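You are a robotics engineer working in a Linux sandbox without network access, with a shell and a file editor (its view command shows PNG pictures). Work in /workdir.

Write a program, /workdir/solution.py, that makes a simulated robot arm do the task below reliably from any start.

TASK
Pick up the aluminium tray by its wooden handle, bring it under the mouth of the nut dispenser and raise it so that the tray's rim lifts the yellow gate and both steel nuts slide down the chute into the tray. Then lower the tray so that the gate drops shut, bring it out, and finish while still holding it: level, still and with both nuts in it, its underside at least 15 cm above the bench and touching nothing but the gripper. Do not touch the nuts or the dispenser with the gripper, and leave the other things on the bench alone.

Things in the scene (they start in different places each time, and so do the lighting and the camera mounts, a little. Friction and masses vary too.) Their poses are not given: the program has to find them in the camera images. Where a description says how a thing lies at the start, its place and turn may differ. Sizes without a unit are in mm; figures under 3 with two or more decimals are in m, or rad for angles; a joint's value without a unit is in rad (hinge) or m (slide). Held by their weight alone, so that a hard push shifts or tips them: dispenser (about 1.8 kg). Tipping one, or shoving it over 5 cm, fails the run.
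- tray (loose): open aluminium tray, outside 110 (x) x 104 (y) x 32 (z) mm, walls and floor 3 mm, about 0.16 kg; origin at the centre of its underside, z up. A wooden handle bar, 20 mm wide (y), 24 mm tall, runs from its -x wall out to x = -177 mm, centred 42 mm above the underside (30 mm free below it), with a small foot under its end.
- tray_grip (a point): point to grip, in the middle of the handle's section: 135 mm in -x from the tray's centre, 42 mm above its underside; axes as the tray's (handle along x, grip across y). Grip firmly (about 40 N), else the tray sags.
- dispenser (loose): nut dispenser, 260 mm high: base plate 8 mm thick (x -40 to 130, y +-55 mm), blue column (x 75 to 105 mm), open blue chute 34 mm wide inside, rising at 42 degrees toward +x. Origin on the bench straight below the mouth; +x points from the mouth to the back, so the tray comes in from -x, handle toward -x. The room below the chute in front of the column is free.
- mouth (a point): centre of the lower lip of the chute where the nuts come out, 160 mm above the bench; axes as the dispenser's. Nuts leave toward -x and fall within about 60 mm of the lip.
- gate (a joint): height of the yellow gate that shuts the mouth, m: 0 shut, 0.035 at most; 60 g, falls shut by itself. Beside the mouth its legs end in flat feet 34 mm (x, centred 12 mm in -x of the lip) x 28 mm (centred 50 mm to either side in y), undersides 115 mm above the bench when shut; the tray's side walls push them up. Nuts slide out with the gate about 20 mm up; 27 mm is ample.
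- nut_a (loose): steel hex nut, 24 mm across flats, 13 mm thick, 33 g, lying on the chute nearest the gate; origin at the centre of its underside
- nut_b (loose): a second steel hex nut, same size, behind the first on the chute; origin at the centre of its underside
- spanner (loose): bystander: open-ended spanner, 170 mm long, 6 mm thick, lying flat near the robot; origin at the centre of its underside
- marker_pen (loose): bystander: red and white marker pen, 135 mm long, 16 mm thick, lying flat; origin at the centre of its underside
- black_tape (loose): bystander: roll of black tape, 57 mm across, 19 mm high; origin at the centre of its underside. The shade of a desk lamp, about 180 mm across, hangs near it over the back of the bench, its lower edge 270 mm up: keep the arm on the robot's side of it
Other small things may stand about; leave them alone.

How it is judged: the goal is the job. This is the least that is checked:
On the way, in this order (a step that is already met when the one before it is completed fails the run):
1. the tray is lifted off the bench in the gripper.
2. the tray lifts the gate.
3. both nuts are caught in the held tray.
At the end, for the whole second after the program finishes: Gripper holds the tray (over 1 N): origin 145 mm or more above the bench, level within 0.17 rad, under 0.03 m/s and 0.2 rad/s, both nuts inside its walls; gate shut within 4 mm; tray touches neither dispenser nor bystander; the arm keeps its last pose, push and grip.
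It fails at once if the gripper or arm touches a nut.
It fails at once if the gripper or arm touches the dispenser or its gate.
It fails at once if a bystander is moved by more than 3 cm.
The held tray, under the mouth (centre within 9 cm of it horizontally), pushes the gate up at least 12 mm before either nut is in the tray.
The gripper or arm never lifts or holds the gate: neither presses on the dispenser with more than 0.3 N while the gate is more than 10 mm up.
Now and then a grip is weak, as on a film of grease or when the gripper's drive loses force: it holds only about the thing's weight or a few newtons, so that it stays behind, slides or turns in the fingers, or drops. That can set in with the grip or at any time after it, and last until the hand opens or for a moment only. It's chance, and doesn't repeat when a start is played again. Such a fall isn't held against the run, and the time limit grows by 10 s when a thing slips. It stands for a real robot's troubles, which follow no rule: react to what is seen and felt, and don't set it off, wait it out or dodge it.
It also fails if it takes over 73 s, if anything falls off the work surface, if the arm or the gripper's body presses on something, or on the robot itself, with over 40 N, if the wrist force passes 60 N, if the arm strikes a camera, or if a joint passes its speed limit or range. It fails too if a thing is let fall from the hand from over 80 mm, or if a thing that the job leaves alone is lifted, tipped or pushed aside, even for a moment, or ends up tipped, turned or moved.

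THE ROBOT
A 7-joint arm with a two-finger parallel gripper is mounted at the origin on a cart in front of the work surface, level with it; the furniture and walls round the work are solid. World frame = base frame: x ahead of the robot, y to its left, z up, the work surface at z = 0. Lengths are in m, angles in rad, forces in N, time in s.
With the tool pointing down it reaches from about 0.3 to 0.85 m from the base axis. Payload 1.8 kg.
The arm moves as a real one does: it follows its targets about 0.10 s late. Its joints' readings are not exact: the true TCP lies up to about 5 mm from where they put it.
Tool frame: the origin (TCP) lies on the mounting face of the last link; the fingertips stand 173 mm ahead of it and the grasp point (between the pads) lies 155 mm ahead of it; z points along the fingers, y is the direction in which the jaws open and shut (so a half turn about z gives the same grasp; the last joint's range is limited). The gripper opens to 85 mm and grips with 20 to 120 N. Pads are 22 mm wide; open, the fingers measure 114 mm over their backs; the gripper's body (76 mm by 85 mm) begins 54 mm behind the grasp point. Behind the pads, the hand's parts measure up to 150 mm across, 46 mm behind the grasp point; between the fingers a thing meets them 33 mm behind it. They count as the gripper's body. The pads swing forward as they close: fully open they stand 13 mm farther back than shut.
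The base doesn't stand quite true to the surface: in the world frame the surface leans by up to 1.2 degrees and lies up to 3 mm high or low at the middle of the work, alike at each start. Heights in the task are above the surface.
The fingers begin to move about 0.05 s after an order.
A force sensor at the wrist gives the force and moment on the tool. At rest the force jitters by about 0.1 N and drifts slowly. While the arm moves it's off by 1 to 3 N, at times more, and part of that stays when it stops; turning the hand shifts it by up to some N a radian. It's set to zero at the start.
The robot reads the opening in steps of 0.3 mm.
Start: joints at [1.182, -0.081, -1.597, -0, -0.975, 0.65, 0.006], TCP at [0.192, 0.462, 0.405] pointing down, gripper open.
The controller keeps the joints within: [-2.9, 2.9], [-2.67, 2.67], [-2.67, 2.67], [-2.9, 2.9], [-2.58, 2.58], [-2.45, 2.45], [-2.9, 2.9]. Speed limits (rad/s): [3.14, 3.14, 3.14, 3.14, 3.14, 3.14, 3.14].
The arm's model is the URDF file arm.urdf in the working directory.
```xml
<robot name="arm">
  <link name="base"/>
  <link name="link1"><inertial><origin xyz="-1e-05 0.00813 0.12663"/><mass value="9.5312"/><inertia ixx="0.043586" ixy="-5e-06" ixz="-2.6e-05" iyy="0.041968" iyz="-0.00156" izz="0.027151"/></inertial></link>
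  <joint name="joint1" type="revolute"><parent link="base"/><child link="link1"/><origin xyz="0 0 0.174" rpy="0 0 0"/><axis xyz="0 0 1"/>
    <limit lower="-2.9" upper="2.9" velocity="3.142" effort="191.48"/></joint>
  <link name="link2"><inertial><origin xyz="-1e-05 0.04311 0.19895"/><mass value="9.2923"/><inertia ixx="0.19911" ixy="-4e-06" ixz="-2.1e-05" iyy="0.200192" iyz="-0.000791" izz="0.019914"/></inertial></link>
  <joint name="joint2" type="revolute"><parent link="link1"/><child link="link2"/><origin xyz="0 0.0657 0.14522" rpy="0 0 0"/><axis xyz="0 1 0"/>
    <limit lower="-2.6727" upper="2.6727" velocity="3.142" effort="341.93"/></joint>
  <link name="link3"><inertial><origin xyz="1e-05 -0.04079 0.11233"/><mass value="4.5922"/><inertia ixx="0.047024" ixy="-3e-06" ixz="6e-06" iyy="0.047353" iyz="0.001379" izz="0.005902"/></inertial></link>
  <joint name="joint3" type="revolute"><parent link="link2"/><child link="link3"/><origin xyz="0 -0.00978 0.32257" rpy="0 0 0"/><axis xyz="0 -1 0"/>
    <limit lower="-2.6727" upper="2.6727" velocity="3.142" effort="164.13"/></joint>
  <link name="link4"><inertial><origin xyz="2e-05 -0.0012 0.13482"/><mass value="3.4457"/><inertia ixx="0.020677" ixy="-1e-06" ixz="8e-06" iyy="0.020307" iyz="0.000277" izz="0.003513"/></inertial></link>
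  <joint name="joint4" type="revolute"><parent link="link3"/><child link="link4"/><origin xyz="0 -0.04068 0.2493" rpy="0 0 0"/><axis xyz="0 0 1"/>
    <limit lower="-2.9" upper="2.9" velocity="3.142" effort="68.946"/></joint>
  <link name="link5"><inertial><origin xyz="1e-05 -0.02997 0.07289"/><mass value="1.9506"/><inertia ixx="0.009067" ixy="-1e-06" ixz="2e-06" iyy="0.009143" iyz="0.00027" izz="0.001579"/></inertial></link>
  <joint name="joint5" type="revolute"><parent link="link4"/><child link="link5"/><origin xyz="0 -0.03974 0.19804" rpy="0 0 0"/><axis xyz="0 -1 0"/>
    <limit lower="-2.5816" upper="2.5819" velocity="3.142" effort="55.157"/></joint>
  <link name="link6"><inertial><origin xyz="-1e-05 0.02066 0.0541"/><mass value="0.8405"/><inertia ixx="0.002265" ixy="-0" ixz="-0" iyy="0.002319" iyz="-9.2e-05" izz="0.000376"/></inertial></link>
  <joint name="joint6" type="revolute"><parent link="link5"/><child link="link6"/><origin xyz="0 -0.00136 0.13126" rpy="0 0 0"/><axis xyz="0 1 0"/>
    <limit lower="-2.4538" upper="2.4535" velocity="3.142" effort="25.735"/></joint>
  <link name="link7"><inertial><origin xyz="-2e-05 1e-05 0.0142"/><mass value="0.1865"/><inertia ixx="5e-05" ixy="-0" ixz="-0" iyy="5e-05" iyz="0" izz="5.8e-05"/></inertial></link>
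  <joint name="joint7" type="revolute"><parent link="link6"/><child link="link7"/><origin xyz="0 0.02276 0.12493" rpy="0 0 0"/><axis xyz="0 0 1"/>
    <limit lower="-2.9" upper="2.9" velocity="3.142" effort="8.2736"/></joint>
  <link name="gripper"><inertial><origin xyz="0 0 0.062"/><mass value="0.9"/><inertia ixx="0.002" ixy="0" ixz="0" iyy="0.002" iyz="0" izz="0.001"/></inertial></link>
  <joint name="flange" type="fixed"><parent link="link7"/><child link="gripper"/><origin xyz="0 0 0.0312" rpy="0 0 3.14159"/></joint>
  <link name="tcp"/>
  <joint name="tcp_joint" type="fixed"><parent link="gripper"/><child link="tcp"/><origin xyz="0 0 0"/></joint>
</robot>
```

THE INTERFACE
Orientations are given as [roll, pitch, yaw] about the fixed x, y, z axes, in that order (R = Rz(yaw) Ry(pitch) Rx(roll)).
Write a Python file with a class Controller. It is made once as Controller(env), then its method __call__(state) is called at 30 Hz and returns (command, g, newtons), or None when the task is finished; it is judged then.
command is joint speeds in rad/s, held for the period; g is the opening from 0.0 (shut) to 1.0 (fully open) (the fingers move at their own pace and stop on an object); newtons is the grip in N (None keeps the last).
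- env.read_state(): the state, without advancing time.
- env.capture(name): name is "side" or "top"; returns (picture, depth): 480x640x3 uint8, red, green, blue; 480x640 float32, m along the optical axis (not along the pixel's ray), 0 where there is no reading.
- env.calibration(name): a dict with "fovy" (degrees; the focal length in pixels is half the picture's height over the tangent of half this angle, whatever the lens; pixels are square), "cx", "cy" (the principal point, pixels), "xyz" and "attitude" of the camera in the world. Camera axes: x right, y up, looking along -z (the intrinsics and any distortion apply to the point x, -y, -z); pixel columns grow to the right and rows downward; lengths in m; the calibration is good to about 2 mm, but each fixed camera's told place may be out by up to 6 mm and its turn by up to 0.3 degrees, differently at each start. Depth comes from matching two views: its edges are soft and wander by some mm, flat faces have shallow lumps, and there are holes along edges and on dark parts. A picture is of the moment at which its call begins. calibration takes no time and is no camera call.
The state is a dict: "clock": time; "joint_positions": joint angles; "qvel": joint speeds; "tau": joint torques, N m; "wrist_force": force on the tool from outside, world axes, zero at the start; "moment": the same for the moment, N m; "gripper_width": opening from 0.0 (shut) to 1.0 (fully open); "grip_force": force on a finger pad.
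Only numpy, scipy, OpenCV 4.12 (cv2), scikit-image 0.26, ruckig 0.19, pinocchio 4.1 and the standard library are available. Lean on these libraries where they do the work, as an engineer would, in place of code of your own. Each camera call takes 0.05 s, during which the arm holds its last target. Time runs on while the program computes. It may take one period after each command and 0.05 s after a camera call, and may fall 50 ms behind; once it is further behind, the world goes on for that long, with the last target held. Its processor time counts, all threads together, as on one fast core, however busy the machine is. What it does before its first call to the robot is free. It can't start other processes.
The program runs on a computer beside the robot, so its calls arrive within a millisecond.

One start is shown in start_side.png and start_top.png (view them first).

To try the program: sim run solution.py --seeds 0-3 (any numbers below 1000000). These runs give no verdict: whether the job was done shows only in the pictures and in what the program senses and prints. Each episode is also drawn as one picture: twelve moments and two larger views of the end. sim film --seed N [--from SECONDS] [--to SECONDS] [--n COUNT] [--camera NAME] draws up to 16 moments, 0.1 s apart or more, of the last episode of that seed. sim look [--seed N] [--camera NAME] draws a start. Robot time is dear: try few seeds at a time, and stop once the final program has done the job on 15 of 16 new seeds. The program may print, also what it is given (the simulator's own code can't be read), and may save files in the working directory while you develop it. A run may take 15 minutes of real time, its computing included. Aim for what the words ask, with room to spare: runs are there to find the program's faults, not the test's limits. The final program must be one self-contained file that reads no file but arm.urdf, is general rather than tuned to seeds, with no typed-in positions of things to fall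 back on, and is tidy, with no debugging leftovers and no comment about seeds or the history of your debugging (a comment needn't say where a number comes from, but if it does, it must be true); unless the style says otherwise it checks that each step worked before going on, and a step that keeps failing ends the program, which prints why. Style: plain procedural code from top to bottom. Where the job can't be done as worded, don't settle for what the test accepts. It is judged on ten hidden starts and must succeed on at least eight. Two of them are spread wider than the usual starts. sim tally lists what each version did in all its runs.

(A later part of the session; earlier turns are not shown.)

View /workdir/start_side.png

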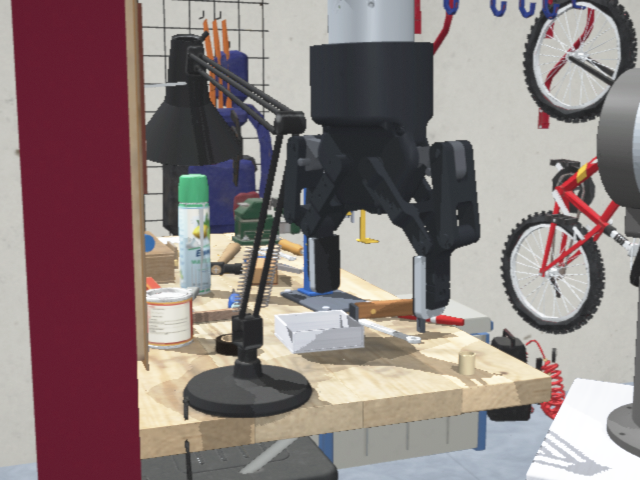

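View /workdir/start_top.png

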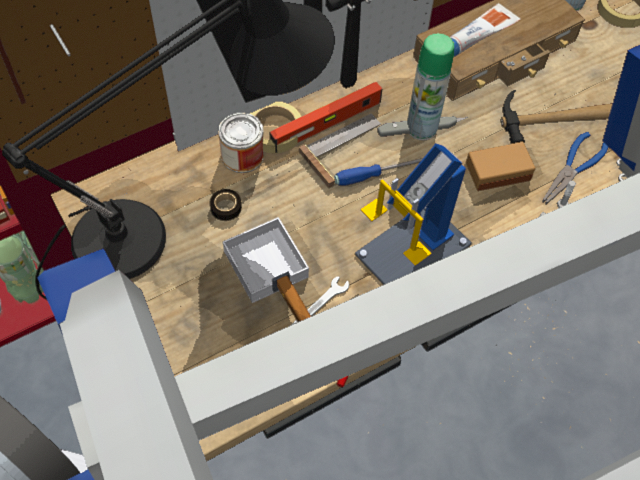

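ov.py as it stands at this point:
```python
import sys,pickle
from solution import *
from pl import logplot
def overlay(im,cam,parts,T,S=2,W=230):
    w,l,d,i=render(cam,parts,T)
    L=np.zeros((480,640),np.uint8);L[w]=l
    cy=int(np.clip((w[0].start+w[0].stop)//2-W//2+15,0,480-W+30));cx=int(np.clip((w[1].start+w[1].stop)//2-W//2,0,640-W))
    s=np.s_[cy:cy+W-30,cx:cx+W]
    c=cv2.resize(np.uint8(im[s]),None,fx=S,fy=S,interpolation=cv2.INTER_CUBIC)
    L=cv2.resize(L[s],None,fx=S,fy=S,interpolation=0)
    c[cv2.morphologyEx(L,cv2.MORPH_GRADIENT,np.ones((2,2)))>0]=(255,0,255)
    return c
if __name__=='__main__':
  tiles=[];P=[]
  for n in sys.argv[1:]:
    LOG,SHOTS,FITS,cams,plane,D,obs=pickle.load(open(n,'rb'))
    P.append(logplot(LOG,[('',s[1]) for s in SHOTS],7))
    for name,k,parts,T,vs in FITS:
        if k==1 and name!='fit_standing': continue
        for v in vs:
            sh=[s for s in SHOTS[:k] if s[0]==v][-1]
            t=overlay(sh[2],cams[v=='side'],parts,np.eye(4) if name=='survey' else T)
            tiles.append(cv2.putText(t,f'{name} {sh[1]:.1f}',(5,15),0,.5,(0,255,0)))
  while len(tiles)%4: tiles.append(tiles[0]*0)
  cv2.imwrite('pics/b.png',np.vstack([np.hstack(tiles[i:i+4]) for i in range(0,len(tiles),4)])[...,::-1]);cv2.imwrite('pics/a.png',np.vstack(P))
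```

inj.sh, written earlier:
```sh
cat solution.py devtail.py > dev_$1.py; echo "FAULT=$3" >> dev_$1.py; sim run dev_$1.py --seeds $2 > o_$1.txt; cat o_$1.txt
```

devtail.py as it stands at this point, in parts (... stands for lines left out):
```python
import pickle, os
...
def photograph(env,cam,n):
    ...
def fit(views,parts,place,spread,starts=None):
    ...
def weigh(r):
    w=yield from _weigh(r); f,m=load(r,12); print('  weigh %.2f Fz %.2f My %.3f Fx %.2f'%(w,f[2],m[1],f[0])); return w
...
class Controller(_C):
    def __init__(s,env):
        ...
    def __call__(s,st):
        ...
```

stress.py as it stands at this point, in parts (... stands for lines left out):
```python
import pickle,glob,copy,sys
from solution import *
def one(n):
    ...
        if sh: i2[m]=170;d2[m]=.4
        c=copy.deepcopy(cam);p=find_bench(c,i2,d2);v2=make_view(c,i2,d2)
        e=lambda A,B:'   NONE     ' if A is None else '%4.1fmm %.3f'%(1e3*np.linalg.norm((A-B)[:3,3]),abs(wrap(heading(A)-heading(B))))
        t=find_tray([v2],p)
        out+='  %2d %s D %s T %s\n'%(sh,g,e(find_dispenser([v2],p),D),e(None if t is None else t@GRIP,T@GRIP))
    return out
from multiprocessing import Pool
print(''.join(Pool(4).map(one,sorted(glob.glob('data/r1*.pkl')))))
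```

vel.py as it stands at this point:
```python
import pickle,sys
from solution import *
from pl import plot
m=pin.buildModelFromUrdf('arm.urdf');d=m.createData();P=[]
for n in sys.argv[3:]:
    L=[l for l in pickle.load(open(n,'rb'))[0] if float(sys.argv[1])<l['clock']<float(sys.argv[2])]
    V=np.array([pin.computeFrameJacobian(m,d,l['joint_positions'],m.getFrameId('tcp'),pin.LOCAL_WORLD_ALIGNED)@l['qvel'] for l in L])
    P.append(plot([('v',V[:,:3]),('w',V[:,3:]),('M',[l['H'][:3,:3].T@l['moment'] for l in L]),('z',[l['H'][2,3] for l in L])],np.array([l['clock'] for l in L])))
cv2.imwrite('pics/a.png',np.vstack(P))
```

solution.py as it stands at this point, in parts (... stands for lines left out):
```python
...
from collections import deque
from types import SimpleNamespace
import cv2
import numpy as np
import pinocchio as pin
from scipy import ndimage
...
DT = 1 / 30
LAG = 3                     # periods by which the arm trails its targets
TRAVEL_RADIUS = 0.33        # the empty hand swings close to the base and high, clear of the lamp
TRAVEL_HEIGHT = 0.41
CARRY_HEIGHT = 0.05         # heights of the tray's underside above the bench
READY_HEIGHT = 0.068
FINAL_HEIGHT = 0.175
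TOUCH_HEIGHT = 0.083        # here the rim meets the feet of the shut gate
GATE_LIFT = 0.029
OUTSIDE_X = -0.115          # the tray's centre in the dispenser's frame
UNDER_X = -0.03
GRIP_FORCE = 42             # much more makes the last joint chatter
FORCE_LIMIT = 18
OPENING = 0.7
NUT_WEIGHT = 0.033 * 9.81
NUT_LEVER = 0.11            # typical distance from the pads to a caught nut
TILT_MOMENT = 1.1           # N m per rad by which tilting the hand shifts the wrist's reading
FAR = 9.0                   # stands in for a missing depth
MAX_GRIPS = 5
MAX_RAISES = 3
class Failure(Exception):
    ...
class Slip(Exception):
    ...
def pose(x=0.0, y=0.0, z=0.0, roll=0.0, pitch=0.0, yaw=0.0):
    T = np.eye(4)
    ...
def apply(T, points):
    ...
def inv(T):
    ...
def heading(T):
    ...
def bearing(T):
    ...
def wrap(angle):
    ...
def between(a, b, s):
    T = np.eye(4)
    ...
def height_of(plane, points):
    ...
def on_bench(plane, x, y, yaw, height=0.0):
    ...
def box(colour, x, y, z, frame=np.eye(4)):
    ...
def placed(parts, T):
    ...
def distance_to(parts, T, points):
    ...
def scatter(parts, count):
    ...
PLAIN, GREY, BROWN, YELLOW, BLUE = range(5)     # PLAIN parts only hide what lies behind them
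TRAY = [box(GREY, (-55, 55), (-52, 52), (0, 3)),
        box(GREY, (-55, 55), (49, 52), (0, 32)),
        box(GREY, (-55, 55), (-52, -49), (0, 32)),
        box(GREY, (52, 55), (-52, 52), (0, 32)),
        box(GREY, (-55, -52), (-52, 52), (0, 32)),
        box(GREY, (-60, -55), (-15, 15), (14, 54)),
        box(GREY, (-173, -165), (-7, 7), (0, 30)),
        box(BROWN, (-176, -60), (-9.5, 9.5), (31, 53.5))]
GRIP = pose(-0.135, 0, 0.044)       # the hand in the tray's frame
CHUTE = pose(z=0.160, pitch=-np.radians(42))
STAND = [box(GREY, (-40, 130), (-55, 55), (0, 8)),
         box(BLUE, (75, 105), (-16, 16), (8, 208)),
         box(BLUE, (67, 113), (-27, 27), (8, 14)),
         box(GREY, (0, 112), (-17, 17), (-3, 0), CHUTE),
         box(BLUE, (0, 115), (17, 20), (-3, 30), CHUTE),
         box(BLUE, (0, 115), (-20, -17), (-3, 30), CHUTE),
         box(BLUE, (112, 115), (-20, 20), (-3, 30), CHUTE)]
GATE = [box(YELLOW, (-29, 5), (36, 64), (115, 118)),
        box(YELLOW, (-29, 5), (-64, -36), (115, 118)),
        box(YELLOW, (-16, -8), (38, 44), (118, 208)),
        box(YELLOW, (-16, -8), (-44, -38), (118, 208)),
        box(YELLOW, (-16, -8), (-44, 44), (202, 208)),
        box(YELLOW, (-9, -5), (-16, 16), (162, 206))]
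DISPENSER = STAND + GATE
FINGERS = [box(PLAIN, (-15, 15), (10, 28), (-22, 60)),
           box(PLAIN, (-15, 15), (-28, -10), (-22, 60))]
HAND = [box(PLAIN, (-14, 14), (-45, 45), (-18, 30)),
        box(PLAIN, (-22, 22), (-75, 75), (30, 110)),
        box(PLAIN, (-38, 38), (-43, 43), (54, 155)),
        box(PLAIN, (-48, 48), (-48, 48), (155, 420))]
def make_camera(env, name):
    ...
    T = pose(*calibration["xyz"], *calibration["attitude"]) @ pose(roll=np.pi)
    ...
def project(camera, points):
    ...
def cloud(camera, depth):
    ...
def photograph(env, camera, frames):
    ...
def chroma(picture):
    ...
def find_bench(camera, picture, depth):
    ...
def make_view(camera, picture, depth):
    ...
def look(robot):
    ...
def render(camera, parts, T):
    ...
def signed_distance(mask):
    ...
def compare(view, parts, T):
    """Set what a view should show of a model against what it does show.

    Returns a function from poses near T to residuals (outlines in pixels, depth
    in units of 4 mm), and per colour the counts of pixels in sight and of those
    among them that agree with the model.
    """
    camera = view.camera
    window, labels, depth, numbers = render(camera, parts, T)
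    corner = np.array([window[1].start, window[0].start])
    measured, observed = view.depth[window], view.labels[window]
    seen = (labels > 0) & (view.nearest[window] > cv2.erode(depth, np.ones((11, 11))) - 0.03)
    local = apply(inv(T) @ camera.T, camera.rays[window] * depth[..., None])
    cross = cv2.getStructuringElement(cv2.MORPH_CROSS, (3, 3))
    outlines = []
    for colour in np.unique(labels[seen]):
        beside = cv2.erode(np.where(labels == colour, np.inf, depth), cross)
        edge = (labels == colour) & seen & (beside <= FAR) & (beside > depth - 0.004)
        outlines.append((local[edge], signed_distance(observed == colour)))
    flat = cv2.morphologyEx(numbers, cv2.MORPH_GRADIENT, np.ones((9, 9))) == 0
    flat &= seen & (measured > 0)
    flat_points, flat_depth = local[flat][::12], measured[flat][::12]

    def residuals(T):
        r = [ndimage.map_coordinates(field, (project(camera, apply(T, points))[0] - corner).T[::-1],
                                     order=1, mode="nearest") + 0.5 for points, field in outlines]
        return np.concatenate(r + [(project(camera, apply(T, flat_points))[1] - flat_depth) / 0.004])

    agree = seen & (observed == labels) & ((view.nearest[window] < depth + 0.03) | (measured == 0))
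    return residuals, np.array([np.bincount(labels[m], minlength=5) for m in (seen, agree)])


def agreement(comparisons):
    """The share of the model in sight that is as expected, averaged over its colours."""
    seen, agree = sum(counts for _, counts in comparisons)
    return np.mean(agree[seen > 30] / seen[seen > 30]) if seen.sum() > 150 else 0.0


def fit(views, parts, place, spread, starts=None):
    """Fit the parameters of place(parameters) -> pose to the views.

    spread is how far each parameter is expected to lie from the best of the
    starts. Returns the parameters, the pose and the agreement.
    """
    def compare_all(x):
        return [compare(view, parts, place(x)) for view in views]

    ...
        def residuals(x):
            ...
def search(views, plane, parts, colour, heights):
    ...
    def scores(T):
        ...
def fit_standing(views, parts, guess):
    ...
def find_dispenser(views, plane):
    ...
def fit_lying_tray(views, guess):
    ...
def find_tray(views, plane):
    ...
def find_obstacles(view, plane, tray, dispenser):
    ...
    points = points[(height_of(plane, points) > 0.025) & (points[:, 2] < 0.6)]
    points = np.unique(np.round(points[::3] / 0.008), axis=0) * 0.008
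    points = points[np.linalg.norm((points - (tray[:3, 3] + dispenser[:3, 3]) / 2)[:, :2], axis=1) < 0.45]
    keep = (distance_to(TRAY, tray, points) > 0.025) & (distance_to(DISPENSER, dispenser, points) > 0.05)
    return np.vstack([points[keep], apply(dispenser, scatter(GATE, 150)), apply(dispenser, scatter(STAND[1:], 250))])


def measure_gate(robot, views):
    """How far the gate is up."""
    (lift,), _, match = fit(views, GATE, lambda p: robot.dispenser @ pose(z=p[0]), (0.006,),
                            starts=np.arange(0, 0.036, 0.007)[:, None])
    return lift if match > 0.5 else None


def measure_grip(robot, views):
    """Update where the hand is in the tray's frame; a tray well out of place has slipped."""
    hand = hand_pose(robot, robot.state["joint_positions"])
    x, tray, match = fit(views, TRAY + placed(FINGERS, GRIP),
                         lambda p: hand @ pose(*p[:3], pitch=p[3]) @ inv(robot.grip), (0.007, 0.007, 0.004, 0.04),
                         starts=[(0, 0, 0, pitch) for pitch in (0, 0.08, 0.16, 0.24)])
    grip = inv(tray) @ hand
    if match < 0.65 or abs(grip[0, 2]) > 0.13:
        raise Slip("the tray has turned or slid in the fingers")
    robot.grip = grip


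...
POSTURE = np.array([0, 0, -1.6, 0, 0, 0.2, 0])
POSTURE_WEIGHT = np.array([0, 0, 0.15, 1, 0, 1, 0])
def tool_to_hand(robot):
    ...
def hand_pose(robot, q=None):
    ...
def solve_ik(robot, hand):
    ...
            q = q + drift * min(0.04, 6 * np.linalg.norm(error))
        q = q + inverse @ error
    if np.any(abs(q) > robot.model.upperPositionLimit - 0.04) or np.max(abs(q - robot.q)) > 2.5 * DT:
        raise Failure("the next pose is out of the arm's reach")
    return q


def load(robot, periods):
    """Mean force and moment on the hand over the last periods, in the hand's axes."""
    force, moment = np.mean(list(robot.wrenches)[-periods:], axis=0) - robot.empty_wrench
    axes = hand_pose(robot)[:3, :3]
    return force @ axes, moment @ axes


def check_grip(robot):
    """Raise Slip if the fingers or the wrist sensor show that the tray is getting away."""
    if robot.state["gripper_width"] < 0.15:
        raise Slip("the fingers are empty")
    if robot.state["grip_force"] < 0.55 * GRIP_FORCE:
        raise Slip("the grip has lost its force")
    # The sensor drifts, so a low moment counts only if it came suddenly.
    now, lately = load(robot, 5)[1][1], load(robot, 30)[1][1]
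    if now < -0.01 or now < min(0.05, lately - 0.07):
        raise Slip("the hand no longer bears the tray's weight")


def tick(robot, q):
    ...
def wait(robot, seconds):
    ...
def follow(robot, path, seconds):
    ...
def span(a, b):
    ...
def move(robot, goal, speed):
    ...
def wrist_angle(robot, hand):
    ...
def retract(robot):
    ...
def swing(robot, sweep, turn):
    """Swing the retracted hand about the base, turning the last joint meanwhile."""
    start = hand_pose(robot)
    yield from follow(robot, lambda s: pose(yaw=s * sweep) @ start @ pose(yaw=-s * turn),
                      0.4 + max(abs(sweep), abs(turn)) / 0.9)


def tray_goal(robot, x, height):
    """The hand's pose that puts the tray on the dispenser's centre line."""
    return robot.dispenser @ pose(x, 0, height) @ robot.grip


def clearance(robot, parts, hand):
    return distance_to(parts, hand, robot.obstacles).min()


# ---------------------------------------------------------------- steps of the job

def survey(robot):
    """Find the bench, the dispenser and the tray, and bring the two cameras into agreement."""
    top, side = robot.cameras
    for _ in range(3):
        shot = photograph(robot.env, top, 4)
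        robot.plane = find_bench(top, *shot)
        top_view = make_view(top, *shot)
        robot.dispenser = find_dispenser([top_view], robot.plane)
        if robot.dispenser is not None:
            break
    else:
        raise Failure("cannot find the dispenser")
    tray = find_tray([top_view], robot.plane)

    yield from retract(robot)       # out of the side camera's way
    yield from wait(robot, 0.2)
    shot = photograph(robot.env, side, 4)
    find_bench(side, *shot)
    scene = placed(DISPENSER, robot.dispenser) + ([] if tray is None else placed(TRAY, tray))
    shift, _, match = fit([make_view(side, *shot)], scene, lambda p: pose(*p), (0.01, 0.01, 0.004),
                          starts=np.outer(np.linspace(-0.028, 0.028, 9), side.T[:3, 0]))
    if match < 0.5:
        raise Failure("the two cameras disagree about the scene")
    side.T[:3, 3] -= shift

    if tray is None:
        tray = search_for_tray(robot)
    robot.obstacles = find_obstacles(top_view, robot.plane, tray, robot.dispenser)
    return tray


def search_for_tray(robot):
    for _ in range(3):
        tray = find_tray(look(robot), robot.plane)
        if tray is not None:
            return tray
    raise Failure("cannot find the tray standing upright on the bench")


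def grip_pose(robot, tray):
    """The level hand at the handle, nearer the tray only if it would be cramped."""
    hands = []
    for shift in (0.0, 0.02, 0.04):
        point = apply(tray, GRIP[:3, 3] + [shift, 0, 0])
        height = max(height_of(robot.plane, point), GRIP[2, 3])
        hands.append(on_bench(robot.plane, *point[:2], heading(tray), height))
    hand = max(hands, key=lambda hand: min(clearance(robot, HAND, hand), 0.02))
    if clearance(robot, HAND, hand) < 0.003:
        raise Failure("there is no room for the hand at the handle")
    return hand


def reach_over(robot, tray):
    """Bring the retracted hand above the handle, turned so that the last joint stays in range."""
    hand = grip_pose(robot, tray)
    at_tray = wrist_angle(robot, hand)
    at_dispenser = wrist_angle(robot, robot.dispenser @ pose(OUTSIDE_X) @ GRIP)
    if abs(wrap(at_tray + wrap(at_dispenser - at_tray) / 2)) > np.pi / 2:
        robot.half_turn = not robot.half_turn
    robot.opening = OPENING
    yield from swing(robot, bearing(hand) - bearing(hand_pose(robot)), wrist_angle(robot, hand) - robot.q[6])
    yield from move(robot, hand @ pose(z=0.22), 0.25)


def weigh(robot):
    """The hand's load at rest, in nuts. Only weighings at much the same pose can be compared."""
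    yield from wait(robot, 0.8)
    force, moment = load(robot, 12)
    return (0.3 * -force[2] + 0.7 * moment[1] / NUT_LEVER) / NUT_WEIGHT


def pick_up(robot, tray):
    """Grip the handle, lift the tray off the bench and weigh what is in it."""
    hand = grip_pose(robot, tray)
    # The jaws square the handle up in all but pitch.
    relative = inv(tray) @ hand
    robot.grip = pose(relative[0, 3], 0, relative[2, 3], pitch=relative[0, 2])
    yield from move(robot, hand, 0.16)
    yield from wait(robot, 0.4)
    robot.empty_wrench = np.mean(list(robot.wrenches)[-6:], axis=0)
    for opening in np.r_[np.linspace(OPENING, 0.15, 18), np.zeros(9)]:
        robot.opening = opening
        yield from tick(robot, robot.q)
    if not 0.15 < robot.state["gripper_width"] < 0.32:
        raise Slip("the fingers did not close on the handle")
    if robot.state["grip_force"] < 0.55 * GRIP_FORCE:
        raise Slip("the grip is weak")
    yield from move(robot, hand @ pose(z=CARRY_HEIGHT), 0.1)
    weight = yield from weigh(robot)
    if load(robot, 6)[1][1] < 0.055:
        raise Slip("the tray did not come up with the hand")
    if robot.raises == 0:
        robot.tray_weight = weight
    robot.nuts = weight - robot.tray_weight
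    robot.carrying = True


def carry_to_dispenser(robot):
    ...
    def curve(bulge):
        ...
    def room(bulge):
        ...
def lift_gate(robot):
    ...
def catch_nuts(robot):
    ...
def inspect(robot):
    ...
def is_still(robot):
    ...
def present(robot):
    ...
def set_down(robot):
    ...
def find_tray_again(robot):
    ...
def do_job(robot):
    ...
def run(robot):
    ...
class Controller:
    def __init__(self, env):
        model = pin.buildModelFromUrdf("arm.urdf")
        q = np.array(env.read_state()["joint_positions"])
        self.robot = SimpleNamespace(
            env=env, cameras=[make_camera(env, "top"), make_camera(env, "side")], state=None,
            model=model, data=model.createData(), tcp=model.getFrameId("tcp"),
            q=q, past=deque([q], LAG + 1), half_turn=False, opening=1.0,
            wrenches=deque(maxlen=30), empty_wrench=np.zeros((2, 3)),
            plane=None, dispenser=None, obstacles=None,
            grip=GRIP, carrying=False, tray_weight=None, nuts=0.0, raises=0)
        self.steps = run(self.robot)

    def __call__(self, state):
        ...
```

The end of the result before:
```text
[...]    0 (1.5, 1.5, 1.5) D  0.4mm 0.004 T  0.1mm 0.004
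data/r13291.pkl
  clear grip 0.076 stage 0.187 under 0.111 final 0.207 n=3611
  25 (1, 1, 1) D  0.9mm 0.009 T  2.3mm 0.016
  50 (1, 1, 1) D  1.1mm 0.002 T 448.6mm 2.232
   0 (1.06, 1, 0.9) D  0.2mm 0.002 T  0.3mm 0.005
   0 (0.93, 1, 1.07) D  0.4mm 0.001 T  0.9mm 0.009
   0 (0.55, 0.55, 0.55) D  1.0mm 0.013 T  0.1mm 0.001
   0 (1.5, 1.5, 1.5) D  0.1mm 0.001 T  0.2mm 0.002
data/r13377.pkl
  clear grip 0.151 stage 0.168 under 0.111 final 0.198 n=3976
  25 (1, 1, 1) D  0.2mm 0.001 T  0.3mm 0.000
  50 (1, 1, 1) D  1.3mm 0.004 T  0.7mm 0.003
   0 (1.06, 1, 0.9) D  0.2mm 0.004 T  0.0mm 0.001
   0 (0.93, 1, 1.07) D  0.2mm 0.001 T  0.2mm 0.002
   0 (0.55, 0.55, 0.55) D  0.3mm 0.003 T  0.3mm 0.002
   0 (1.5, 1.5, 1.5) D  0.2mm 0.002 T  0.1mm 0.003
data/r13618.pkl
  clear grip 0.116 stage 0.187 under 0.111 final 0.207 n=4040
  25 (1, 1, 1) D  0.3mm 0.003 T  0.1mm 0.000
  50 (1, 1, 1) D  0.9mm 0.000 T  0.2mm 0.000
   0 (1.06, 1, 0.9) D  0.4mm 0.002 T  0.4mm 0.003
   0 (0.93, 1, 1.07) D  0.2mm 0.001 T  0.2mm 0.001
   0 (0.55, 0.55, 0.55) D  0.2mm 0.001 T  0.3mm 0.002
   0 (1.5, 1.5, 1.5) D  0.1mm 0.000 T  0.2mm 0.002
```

```bash
cd /workdir; python - <<'E'
s=open('solution.py').read()
def rep(a,b):
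    global s
    assert s.count(a)==1,a
    s=s.replace(a,b)
def sect(a,b,t):
    global s
    i=s.index(a);j=s.index(b,i);s=s[:i]+t+s[j:]
rep('''and per colour the counts of pixels in sight and of those
    among them that agree with the model.''','''and per colour the counts of the model's pixels, of those
    in sight, and of those that agree with the picture.''')
rep("for m in (seen, agree)","for m in (labels > 0, seen, agree)")
sect("def agreement","def fit(",'''def agreement(comparisons):
    """The share of the model in sight that is as expected, averaged over its colours.

    A colour that is hardly in sight is weak evidence, and tends to a share of 0.4.
    """
    present, seen, agree = sum(counts for _, counts in comparisons)
    return np.mean(((agree + 16) / (seen + 40))[present > 0]) if present.any() else 0.0


''')
sect("def grip_pose","def reach_over",'''def grip_pose(robot, tray):
    """The level hand at the handle, nearer the tray only if it would be cramped."""
    def room(hand):
        return min(clearance(robot, HAND, hand @ pose(z=z)) for z in (0, 0.05, 0.1))

    hands = []
    for shift in np.linspace(0, 0.045, 4):
        point = apply(tray, GRIP[:3, 3] + [shift, 0, 0])
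        height = max(height_of(robot.plane, point), GRIP[2, 3])
        hands.append(on_bench(robot.plane, *point[:2], heading(tray), height))
    hand = max(hands, key=lambda hand: min(room(hand), 0.03))
    if room(hand) < 0.003:
        raise Failure("there is no room for the hand at the handle")
    return hand


''')
rep('''    yield from move(robot, hand, 0.16)
''','''    robot.grip_shift = relative[0, 3] - GRIP[0, 3]
    yield from move(robot, hand, 0.16)
''')
sect("def load(","def check_grip",'''def load(robot, periods):
    """Mean force on the hand over the last periods, and its pitching moment about the usual grip."""
    wrench = np.mean(list(robot.wrenches)[-periods:], axis=0) - robot.empty_wrench
    force, moment = wrench @ hand_pose(robot)[:3, :3]
    return force, moment[1] - robot.grip_shift * force[2]


''')
s=s.replace("load(robot, 5)[1][1], load(robot, 30)[1][1]","load(robot, 5)[1], load(robot, 30)[1]").replace("load(robot, 6)[1][1]","load(robot, 6)[1]").replace("0.7 * moment[1] /","0.7 * moment /")
rep("grip=GRIP, carrying","grip=GRIP, grip_shift=0.0, carrying")
open('solution.py','w').write(s)
E
sed -i 's/(w,f\[2\],m\[1\],f\[0\])/(w,f[2],m,r.grip_shift)/; s/Fx %.2f/shift %.3f/' devtail.py
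OMP_NUM_THREADS=1 python stress.py | grep -E "NONE|[0-9]{2}\.[0-9]mm|[3-9]\.[0-9]mm"; bash inj.sh a 7 None; bash inj.sh b 15 "(lambda r:r.raises==1 and 0.1<hand_pose(r)[2,3]<0.125 and len(SHOTS)>5,12,0.3)";  bash inj.sh c 14 "(lambda r:r.carrying and len(SHOTS)>3,12,0.3)"
```

```text
seed 7: ran (24.25 s, 1.05 s of it while the program computed)
  peaks (forces smoothed over 0.04 s; joint_speed as a share of its limit): {'wrist_N': 5.24, 'joint_speed': 0.43}
  printed:
      0.0 fit_standing [  6.8   1.4 -21.9] 0.91
      0.0 fit_standing [ 2.1  1.7 19.8] 0.95
      0.0 fit_lying_tray [ 0.5 -0.5 -1.2  0.3 -4.3 -1. ] 0.96
      2.1 survey [1.8 1.2 0.4] 0.86
      weigh 4.68 Fz -1.95 My 0.146 shift 0.045
      13.7 measure_grip [-1.7 -1.9  0.8 19.9] 0.81
      weigh 4.54 Fz -1.93 My 0.140 shift 0.045
      17.1 measure_gate [26.2] 0.85
      weigh 6.17 Fz -2.42 My 0.200 shift 0.045
      20.5 measure_grip [-0.3  0.6 -0.3 36. ] 0.79
      20.5 measure_gate [-0.3] 0.83
      22.5 measure_grip [ 5.2  0.1 -0.   1.3] 0.76
    Done: the tray is held up with the weight of 1.6 nuts in it; the gate is shut.
      hf [0.0, 0.0, 0.02, 0.07, 0.08, 0.07, 0.08, 0.0, 0.0] [0.001 0.001 0.002 0.001 0.004 0.007 0.001]
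    data/r10911.pkl D [ 0.574 -0.342] -0.55
seed 7 drawn, picture: /workdir/pics/film_21_7.png
1 run
seed 15: ran (39.18 s, 1.97 s of it while the program computed)
  peaks (forces smoothed over 0.04 s; joint_speed as a share of its limit): {'wrist_N': 4.44, 'joint_speed': 0.44}
  printed:
      0.0 fit_standing [ 0.2 -2.9 80.2] 0.87
      0.0 fit_standing [-2.3 10.2 41.6] 0.83
      0.0 fit_lying_tray [  0.3  -0.2   0.3  12.3 -14.5  -0.4] 0.83
      2.0 survey [-2.7 -1.7  0.4] 0.86
      weigh 4.54 Fz -1.89 My 0.142 shift 0.015
      14.9 measure_grip [-7.8 -2.9  0.5 15.8] 0.86
      weigh 4.46 Fz -1.84 My 0.140 shift 0.015
      18.3 measure_gate [23.7] 0.83
      19.3 measure_gate [25.6] 0.84
      INJECT 20.1667
    Grip 1 failed at 20.2 s: the grip has lost its force.
      21.4 fit_standing [-8.   4.4 17.2] 0.87
      21.4 fit_lying_tray [ -0.1  -2.    6.9  19.8 -39.7 -16.2] 0.90
      25.4 fit_standing [  2.   -2.8 -32.9] 0.87
      25.4 fit_lying_tray [ -0.4  -2.2   6.8  12.2 -38.5 -11.3] 0.90
      25.4 fit_standing [-0.3 -0.2 -1.3] 0.88
      weigh 6.71 Fz -2.46 My 0.225 shift -0.000
      35.4 measure_grip [ -2.5  -1.8   1.8 -34.7] 0.90
      35.4 measure_gate [-0.7] 0.84
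      37.4 measure_grip [ 1.1  0.5 -0.2  3.9] 0.91
    Done: the tray is held up with the weight of 2.2 nuts in it; the gate is shut.
      hf [0.0, 0.0, 0.0, 0.01, 0.03, 0.03, 0.0, 0.0, 0.0, 0.0, 0.0, 0.0, 0.0, 0.0, 0.0, 0.0, 0.0, 0.01, 0.0, 0.01, 0.03, 0.02, 0.01, 0.01] [0.002 0.002 0.003 0.001 0.002 0.001 0.021]
    data/r13032.pkl D [ 0.599 -0.317] -0.71
seed 15 drawn, picture: /workdir/pics/film_22_15.png
1 run
seed 14: ran (22.19 s, 2.36 s of it while the program computed)
  peaks (forces smoothed over 0.04 s; joint_speed as a share of its limit): {'wrist_N': 4.79, 'joint_speed': 0.43}
  printed:
      0.0 fit_standing [-0.1  0.2 37. ] 0.90
      0.0 fit_standing [  4.9  -5.5 -39.1] 0.94
      0.0 fit_lying_tray [ 0.2 -0.4 -1.   2.8 -4.  -0.2] 0.94
      2.1 survey [10.3 -8.9  0.7] 0.88
      weigh 3.25 Fz -1.49 My 0.095 shift 0.000
      13.3 measure_grip [-4.1 -0.5 -2.6 -4.9] 0.89
      INJECT 13.2833
    Grip 1 failed at 13.6 s: the grip has lost its force.
      14.8 fit_standing [-15.   21.7 -10.3] 0.07
      14.8 fit_lying_tray [  0.6  -3.2 -11.5  -7.6 -39.2 -31.7] 0.06
      18.9 fit_standing [-10.2   8.3 105.1] 0.53
      18.9 fit_lying_tray [-1.4 -0.6  1.3 -9.  -7.  19.4] 0.47
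      18.9 fit_standing [ 2.7  9.5 67.6] 0.36
      18.9 fit_lying_tray [  2.7  13.2  -5.2  53.4  -3.6 106.5] 0.40
      18.9 fit_standing [ -8.2   1.7 108.9] 0.55
      18.9 fit_lying_tray [ -1.1  -2.4   2.4 -14.2   0.7   5.3] 0.50
      18.9 fit_standing [4.2 2.3 0.6] 0.36
      18.9 fit_lying_tray [ 8.2  1.5  1.9  3.9 -9.4  7.9] 0.38
      18.9 fit_standing [ -4.6   4.  110.8] 0.52
      18.9 fit_lying_tray [ -1.5  -1.1   1.1 -11.8   1.6   0.6] 0.51
      18.9 fit_standing [  1.   11.4 181.4] 0.38
      18.9 fit_lying_tray [ 1.7  7.3 -5.3 -1.8 23.6 70.4] 0.39
    Stopped: cannot find the tray standing upright on the bench.
      hf [0.0, 0.0, 0.0, 0.0, 0.0] [0.034 0.014 0.006 0.014 0.012 0.021 0.001]
    data/r13408.pkl D [ 0.551 -0.33 ] -0.22
seed 14 drawn, picture: /workdir/pics/film_23_14.png
1 run
```

View /workdir/pics/film_23_14.png

```bash
cd /workdir; python ov.py data/r10911.pkl data/r13032.pkl; python -c "
import cv2
b=cv2.imread('pics/b.png');print(b.shape);cv2.imwrite('pics/b.png',b[:2400])"
```

View /workdir/pics/b.png

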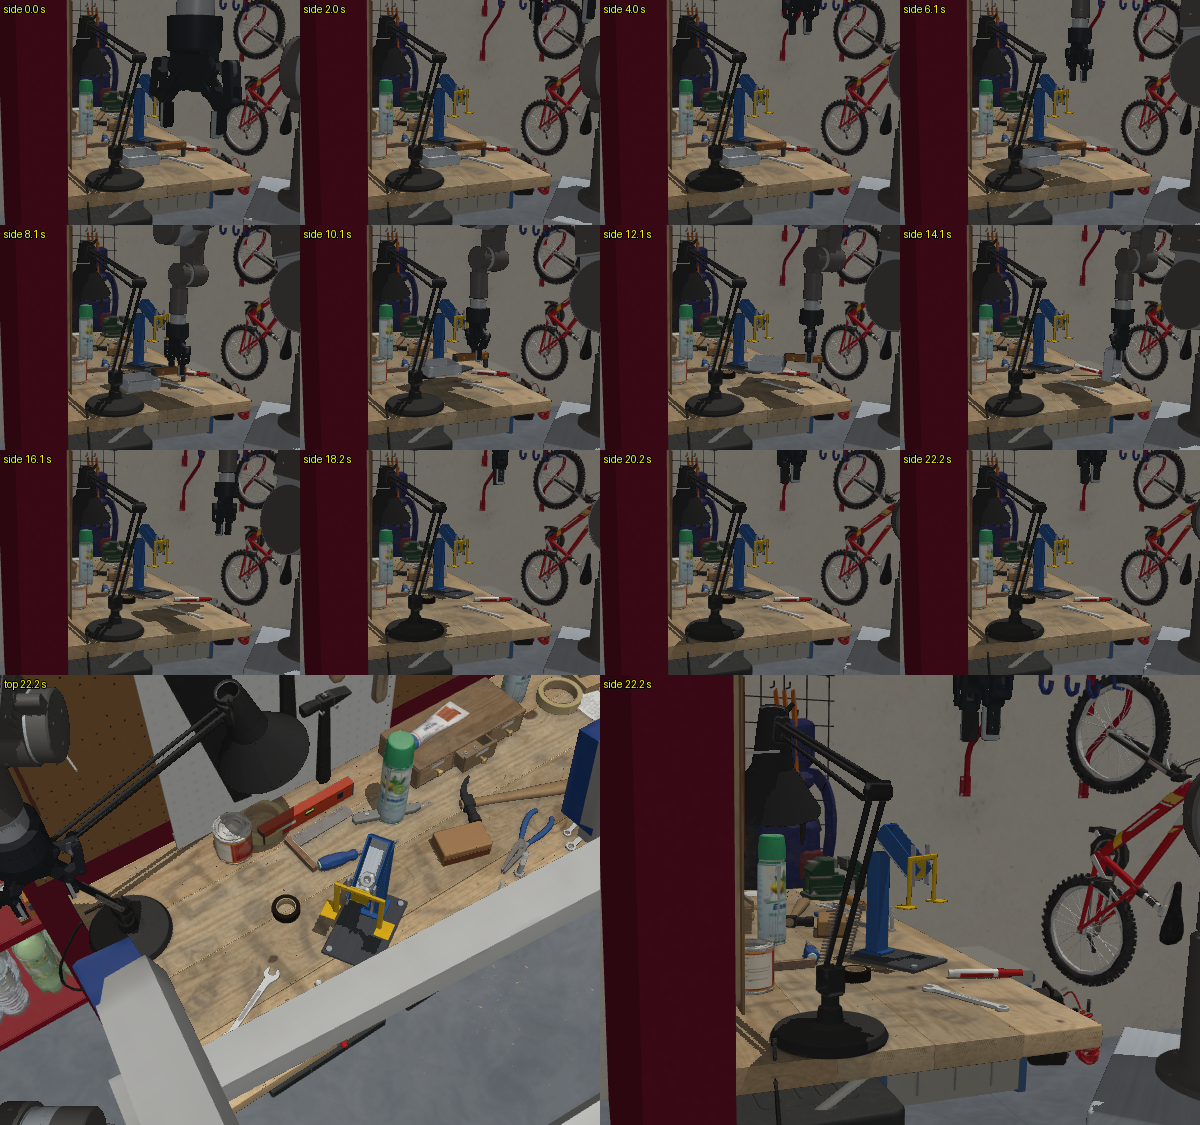

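```text
(4000, 1840, 3)
```

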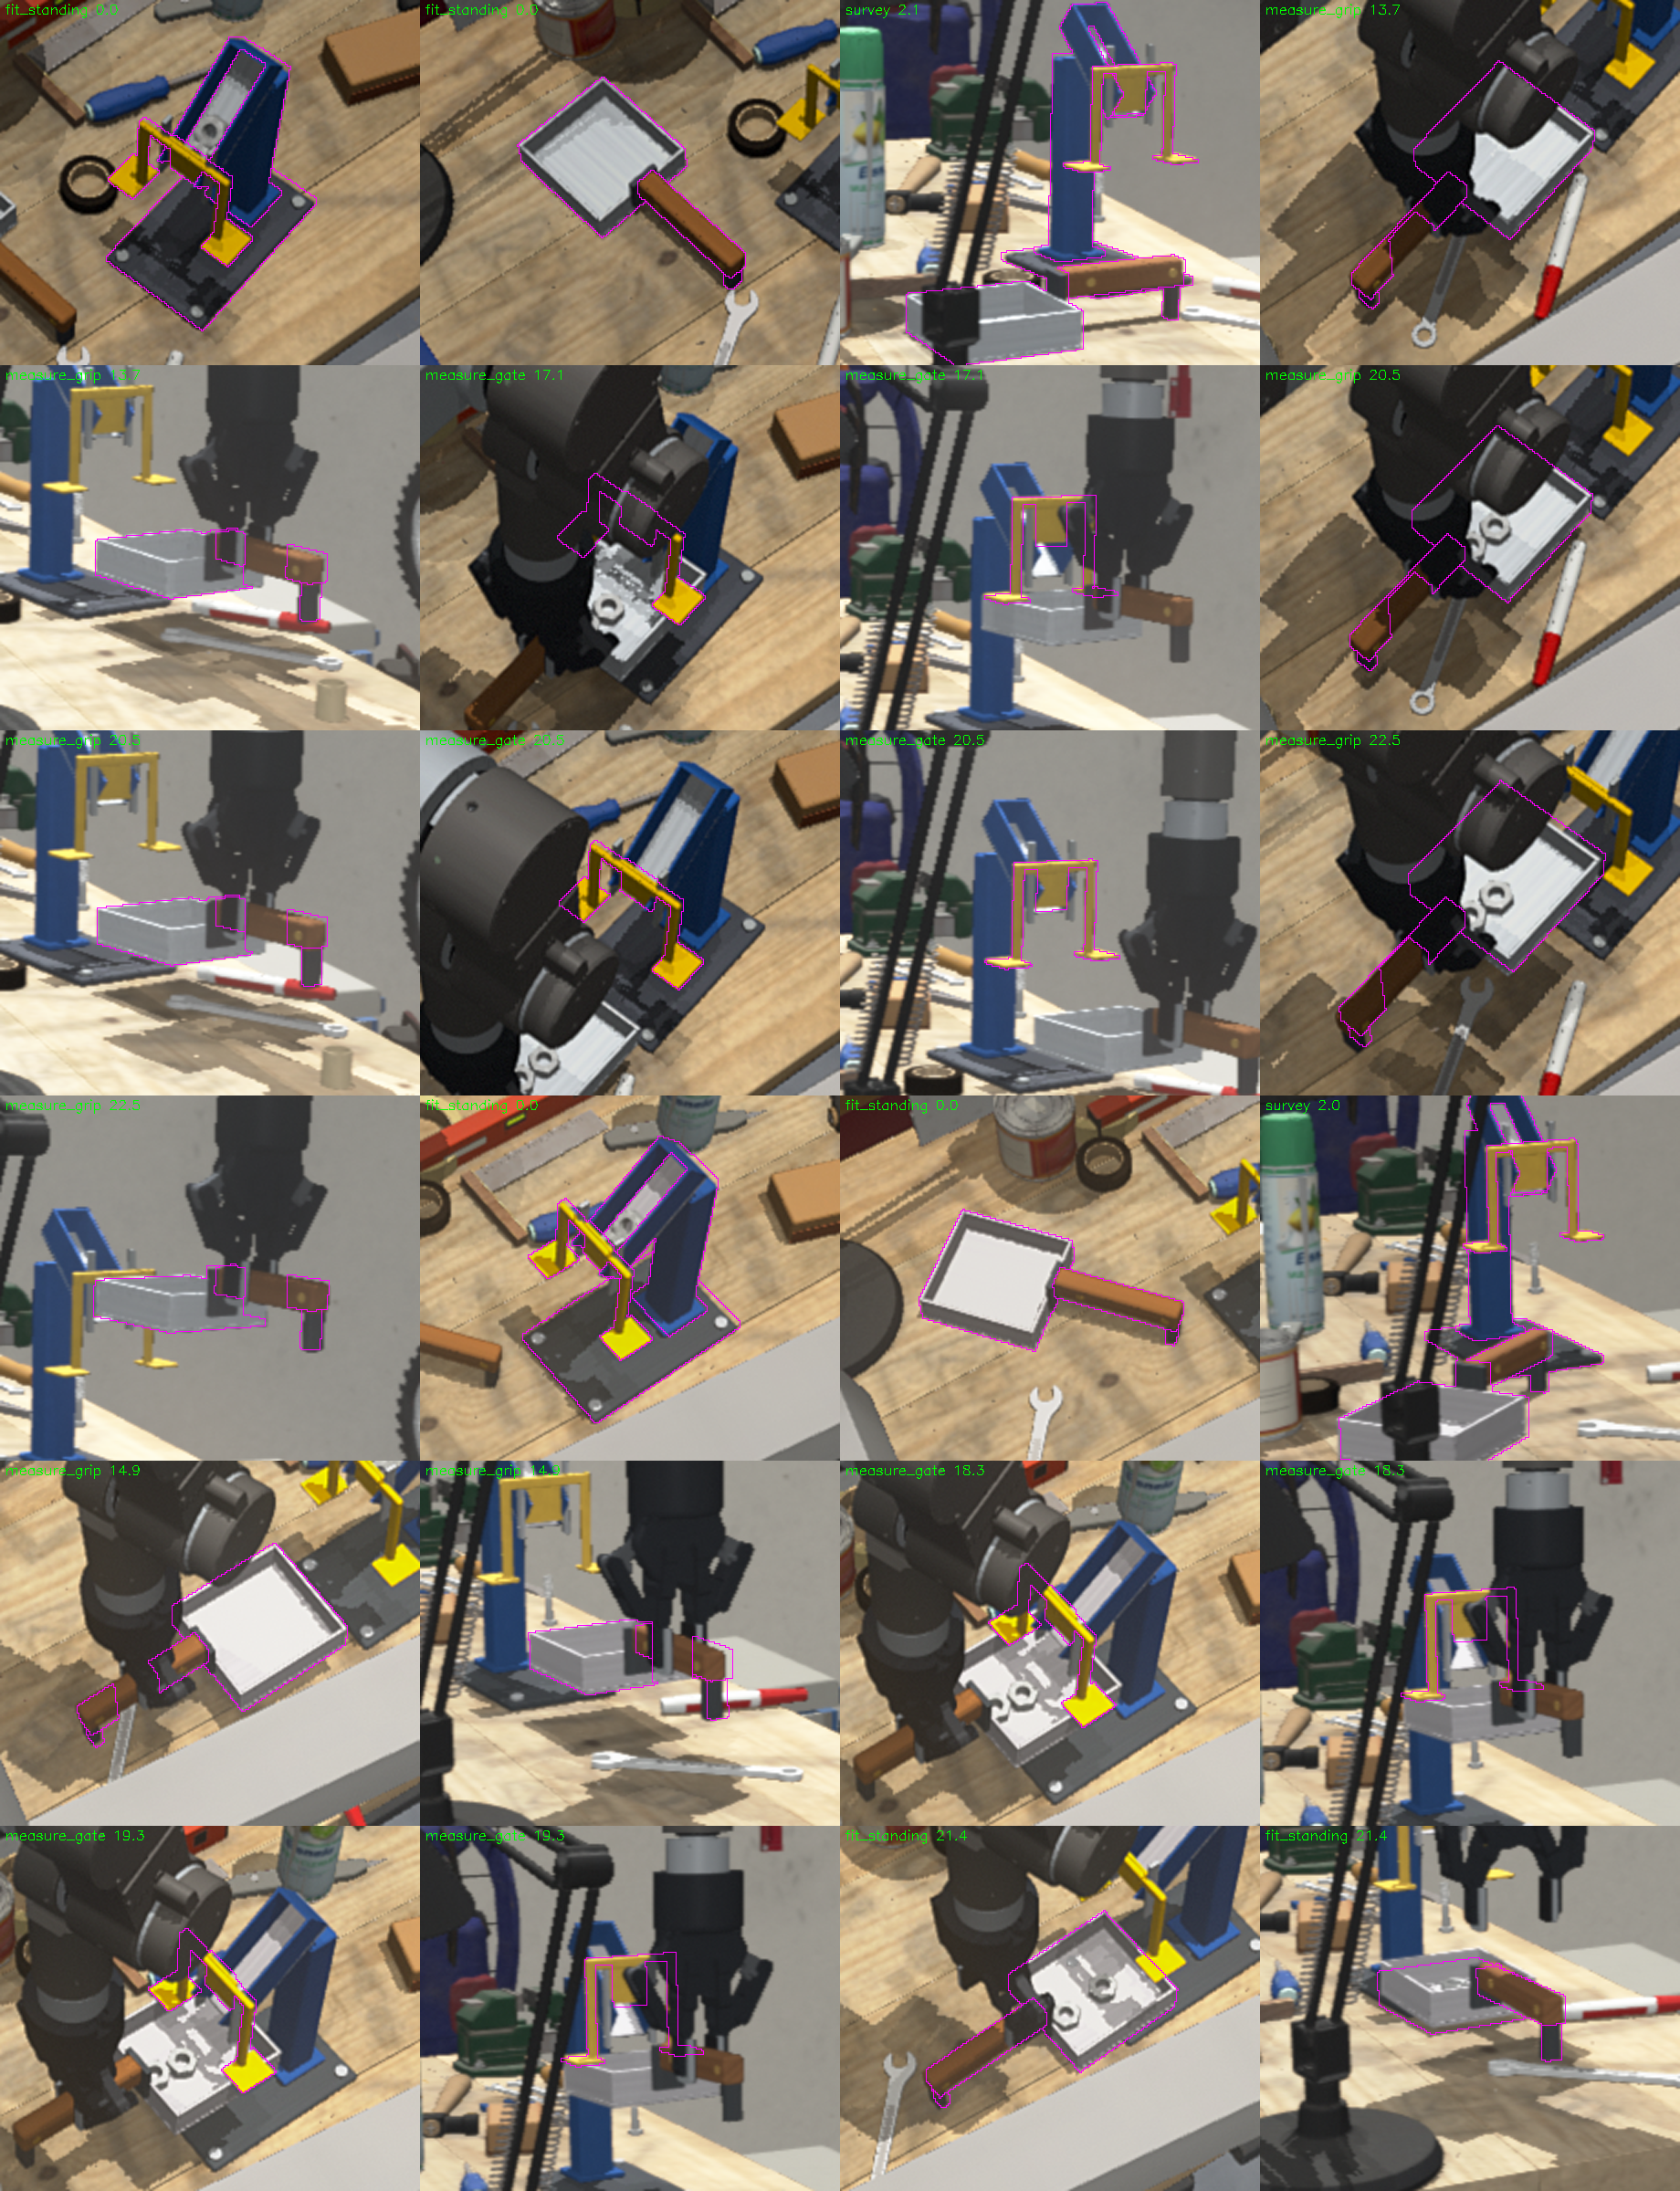

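```bash
cd /workdir; python - <<'E'
s=open('solution.py').read()
def rep(a,b):
    global s
    assert s.count(a)==1,a
    s=s.replace(a,b)
def sect(a,b,t):
    global s
    i=s.index(a);j=s.index(b,i);s=s[:i]+t+s[j:]
rep("placed(FINGERS, GRIP)","placed(FINGERS, GRIP @ pose(robot.grip_shift))")
rep("def measure_gate",'''def find_bench_outline(views, plane):
    """The convex outline of the bare wood that the views show."""
    spots = []
    for view in views:
        points = cloud(view.camera, view.depth)
        wood = (view.labels == PLAIN) & (view.depth > 0) & (abs(height_of(plane, points)) < 0.008)
        spots.append(points[cv2.erode(np.uint8(wood), np.ones((5, 5))) > 0][:, :2])
    return cv2.convexHull(np.float32(np.vstack(spots)))


def measure_gate''')
sect("def tray_goal","def clearance",'''def under(robot, height):
    """The hand's pose with the tray under the mouth."""
    return robot.dispenser @ pose(UNDER_X, 0, height) @ robot.grip


def outside(robot, height):
    """The hand's pose with the tray in front of the dispenser."""
    return robot.dispenser @ pose(OUTSIDE_X, robot.outside_y, height) @ robot.grip


''')
import re
s=re.sub(r"tray_goal\(robot, UNDER_X, ","under(robot, ",s);s=re.sub(r"tray_goal\(robot, OUTSIDE_X, ","outside(robot, ",s)
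rep("robot.dispenser, tray)\n" if False else "    robot.obstacles = find_obstacles(top_view, robot.plane, tray, robot.dispenser)\n    return tray\n",'''    robot.obstacles = find_obstacles(top_view, robot.plane, tray, robot.dispenser)
    robot.outside_y = choose_waiting_place(robot, find_bench_outline([top_view, make_view(side, *shot)], robot.plane))
    return tray


def choose_waiting_place(robot, outline):
    """How far to one side the tray waits: with room for the hand, and its handle over the bench."""
    def merit(y):
        tray = robot.dispenser @ pose(OUTSIDE_X, y, CARRY_HEIGHT)
        on_wood = cv2.pointPolygonTest(outline, apply(tray, np.array([-0.177, 0, 0]))[:2].tolist(), True)
        room = min(clearance(robot, HAND, tray @ GRIP), clearance(robot, TRAY, tray) + 0.03)
        return min(on_wood, 0.04) + 3 * min(room, 0.06) - 0.1 * abs(y)

    return max(np.linspace(-0.08, 0.08, 9), key=merit)
''')
rep("obstacles=None,","obstacles=None, outside_y=0.0,")
sect("    hands = []\n","    if room(hand) < 0.003",'''    def hand_at(shift):
        point = apply(tray, GRIP[:3, 3] + [shift, 0, 0])
        return on_bench(robot.plane, *point[:2], heading(tray), max(height_of(robot.plane, point), GRIP[2, 3]))

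    hand = hand_at(max((0, 0.015, 0.03, 0.04), key=lambda shift: min(room(hand_at(shift)), 0.03) - 0.15 * shift))
''')
open('solution.py','w').write(s)
E
cat > t3.py <<'E'
import pickle,glob
from solution import *
for n in sorted(glob.glob('data/r1*.pkl')):
    try:L,S,F,cams,plane,D,obs=pickle.load(open(n,'rb'))
    except: continue
    V=[make_view(c,np.float32(s[2]),np.float32(s[3])) for c,s in zip(cams,S)]
    T=find_tray(V[:1],plane);r=SimpleNamespace(plane=plane,dispenser=D,obstacles=find_obstacles(V[0],plane,T,D))
    o=find_bench_outline(V,plane)
    c=compare(V[0],TRAY,T)[1]
    print(n,round(heading(D),2),'y',choose_waiting_place(r,o).round(2),'edge',[round(cv2.pointPolygonTest(o,apply(D,np.array([x,0,0]))[:2].tolist(),True),3) for x in(-.292,-.207)],'room',[round(float(min(clearance(r,HAND,T@GRIP@pose(s,0,z)) for z in(0,.05,.1))),3) for s in(0,.015,.03,.04)],(c[2]/np.maximum(c[1],1))[1:3].round(2))
PAL=np.array([[90,70,40],[200,200,200],[200,80,0],[255,255,0],[0,0,255]],np.uint8)
L,S,F,cams,plane,D,obs=pickle.load(open('data/r13032.pkl','rb'));v=make_view(cams[0],np.float32(S[0][2]),np.float32(S[0][3]))
cv2.imwrite('pics/a.png',cv2.resize(np.hstack([S[0][2][150:330,150:480],PAL[v.labels][150:330,150:480]]),None,fx=2.8,fy=2.8,interpolation=0)[...,::-1]);print(cams[0].wood,chroma(np.float32(S[0][2]))[232:262:2,290].round(2))
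E
python t3.py
```

View /workdir/pics/a.png

```text
data/r10824.pkl -0.82 y 0.0 edge [0.15, 0.172] room [0.024, 0.024, 0.024, 0.027] [0.98 0.9 ]
data/r10911.pkl -0.55 y 0.0 edge [0.065, 0.087] room [0.02, 0.02, 0.022, 0.027] [0.99 0.95]
data/r11005.pkl -0.58 y 0.0 edge [0.046, 0.064] room [0.061, 0.052, 0.043, 0.038] [0.99 0.87]
data/r12115.pkl -0.64 y 0.02 edge [0.021, 0.035] room [0.025, 0.039, 0.053, 0.063] [0.99 0.9 ]
data/r12599.pkl -0.35 y 0.04 edge [0.008, 0.047] room [0.096, 0.096, 0.09, 0.081] [0.98 0.96]
data/r12918.pkl -0.65 y 0.0 edge [0.124, 0.188] room [0.107, 0.107, 0.107, 0.107] [1.   0.91]
data/r13032.pkl -0.71 y 0.0 edge [0.144, 0.153] room [0.026, 0.036, 0.04, 0.039] [0.96 0.72]
data/r13291.pkl -0.75 y 0.0 edge [0.05, 0.055] room [0.076, 0.089, 0.103, 0.112] [0.98 0.86]
data/r13377.pkl -0.75 y 0.0 edge [0.143, 0.149] room [0.151, 0.15, 0.144, 0.141] [0.98 0.94]
data/r13408.pkl -0.22 y 0.08 edge [-0.033, 0.014] room [0.043, 0.043, 0.043, 0.043] [0.99 0.92]
data/r13618.pkl -0.66 y 0.0 edge [0.082, 0.094] room [0.116, 0.119, 0.111, 0.105] [0.99 0.93]
[0.14596343 0.2661438 ] [[0.14 0.28]
 [0.12 0.26]
 [0.37 0.48]
 [0.42 0.58]
 [0.41 0.58]
 [0.41 0.54]
 [0.41 0.55]
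 [0.36 0.46]
 [0.28 0.37]
 [0.27 0.37]
 [0.2  0.3 ]
 [0.15 0.26]
 [0.16 0.28]
 [0.16 0.28]
 [0.16 0.28]]
```

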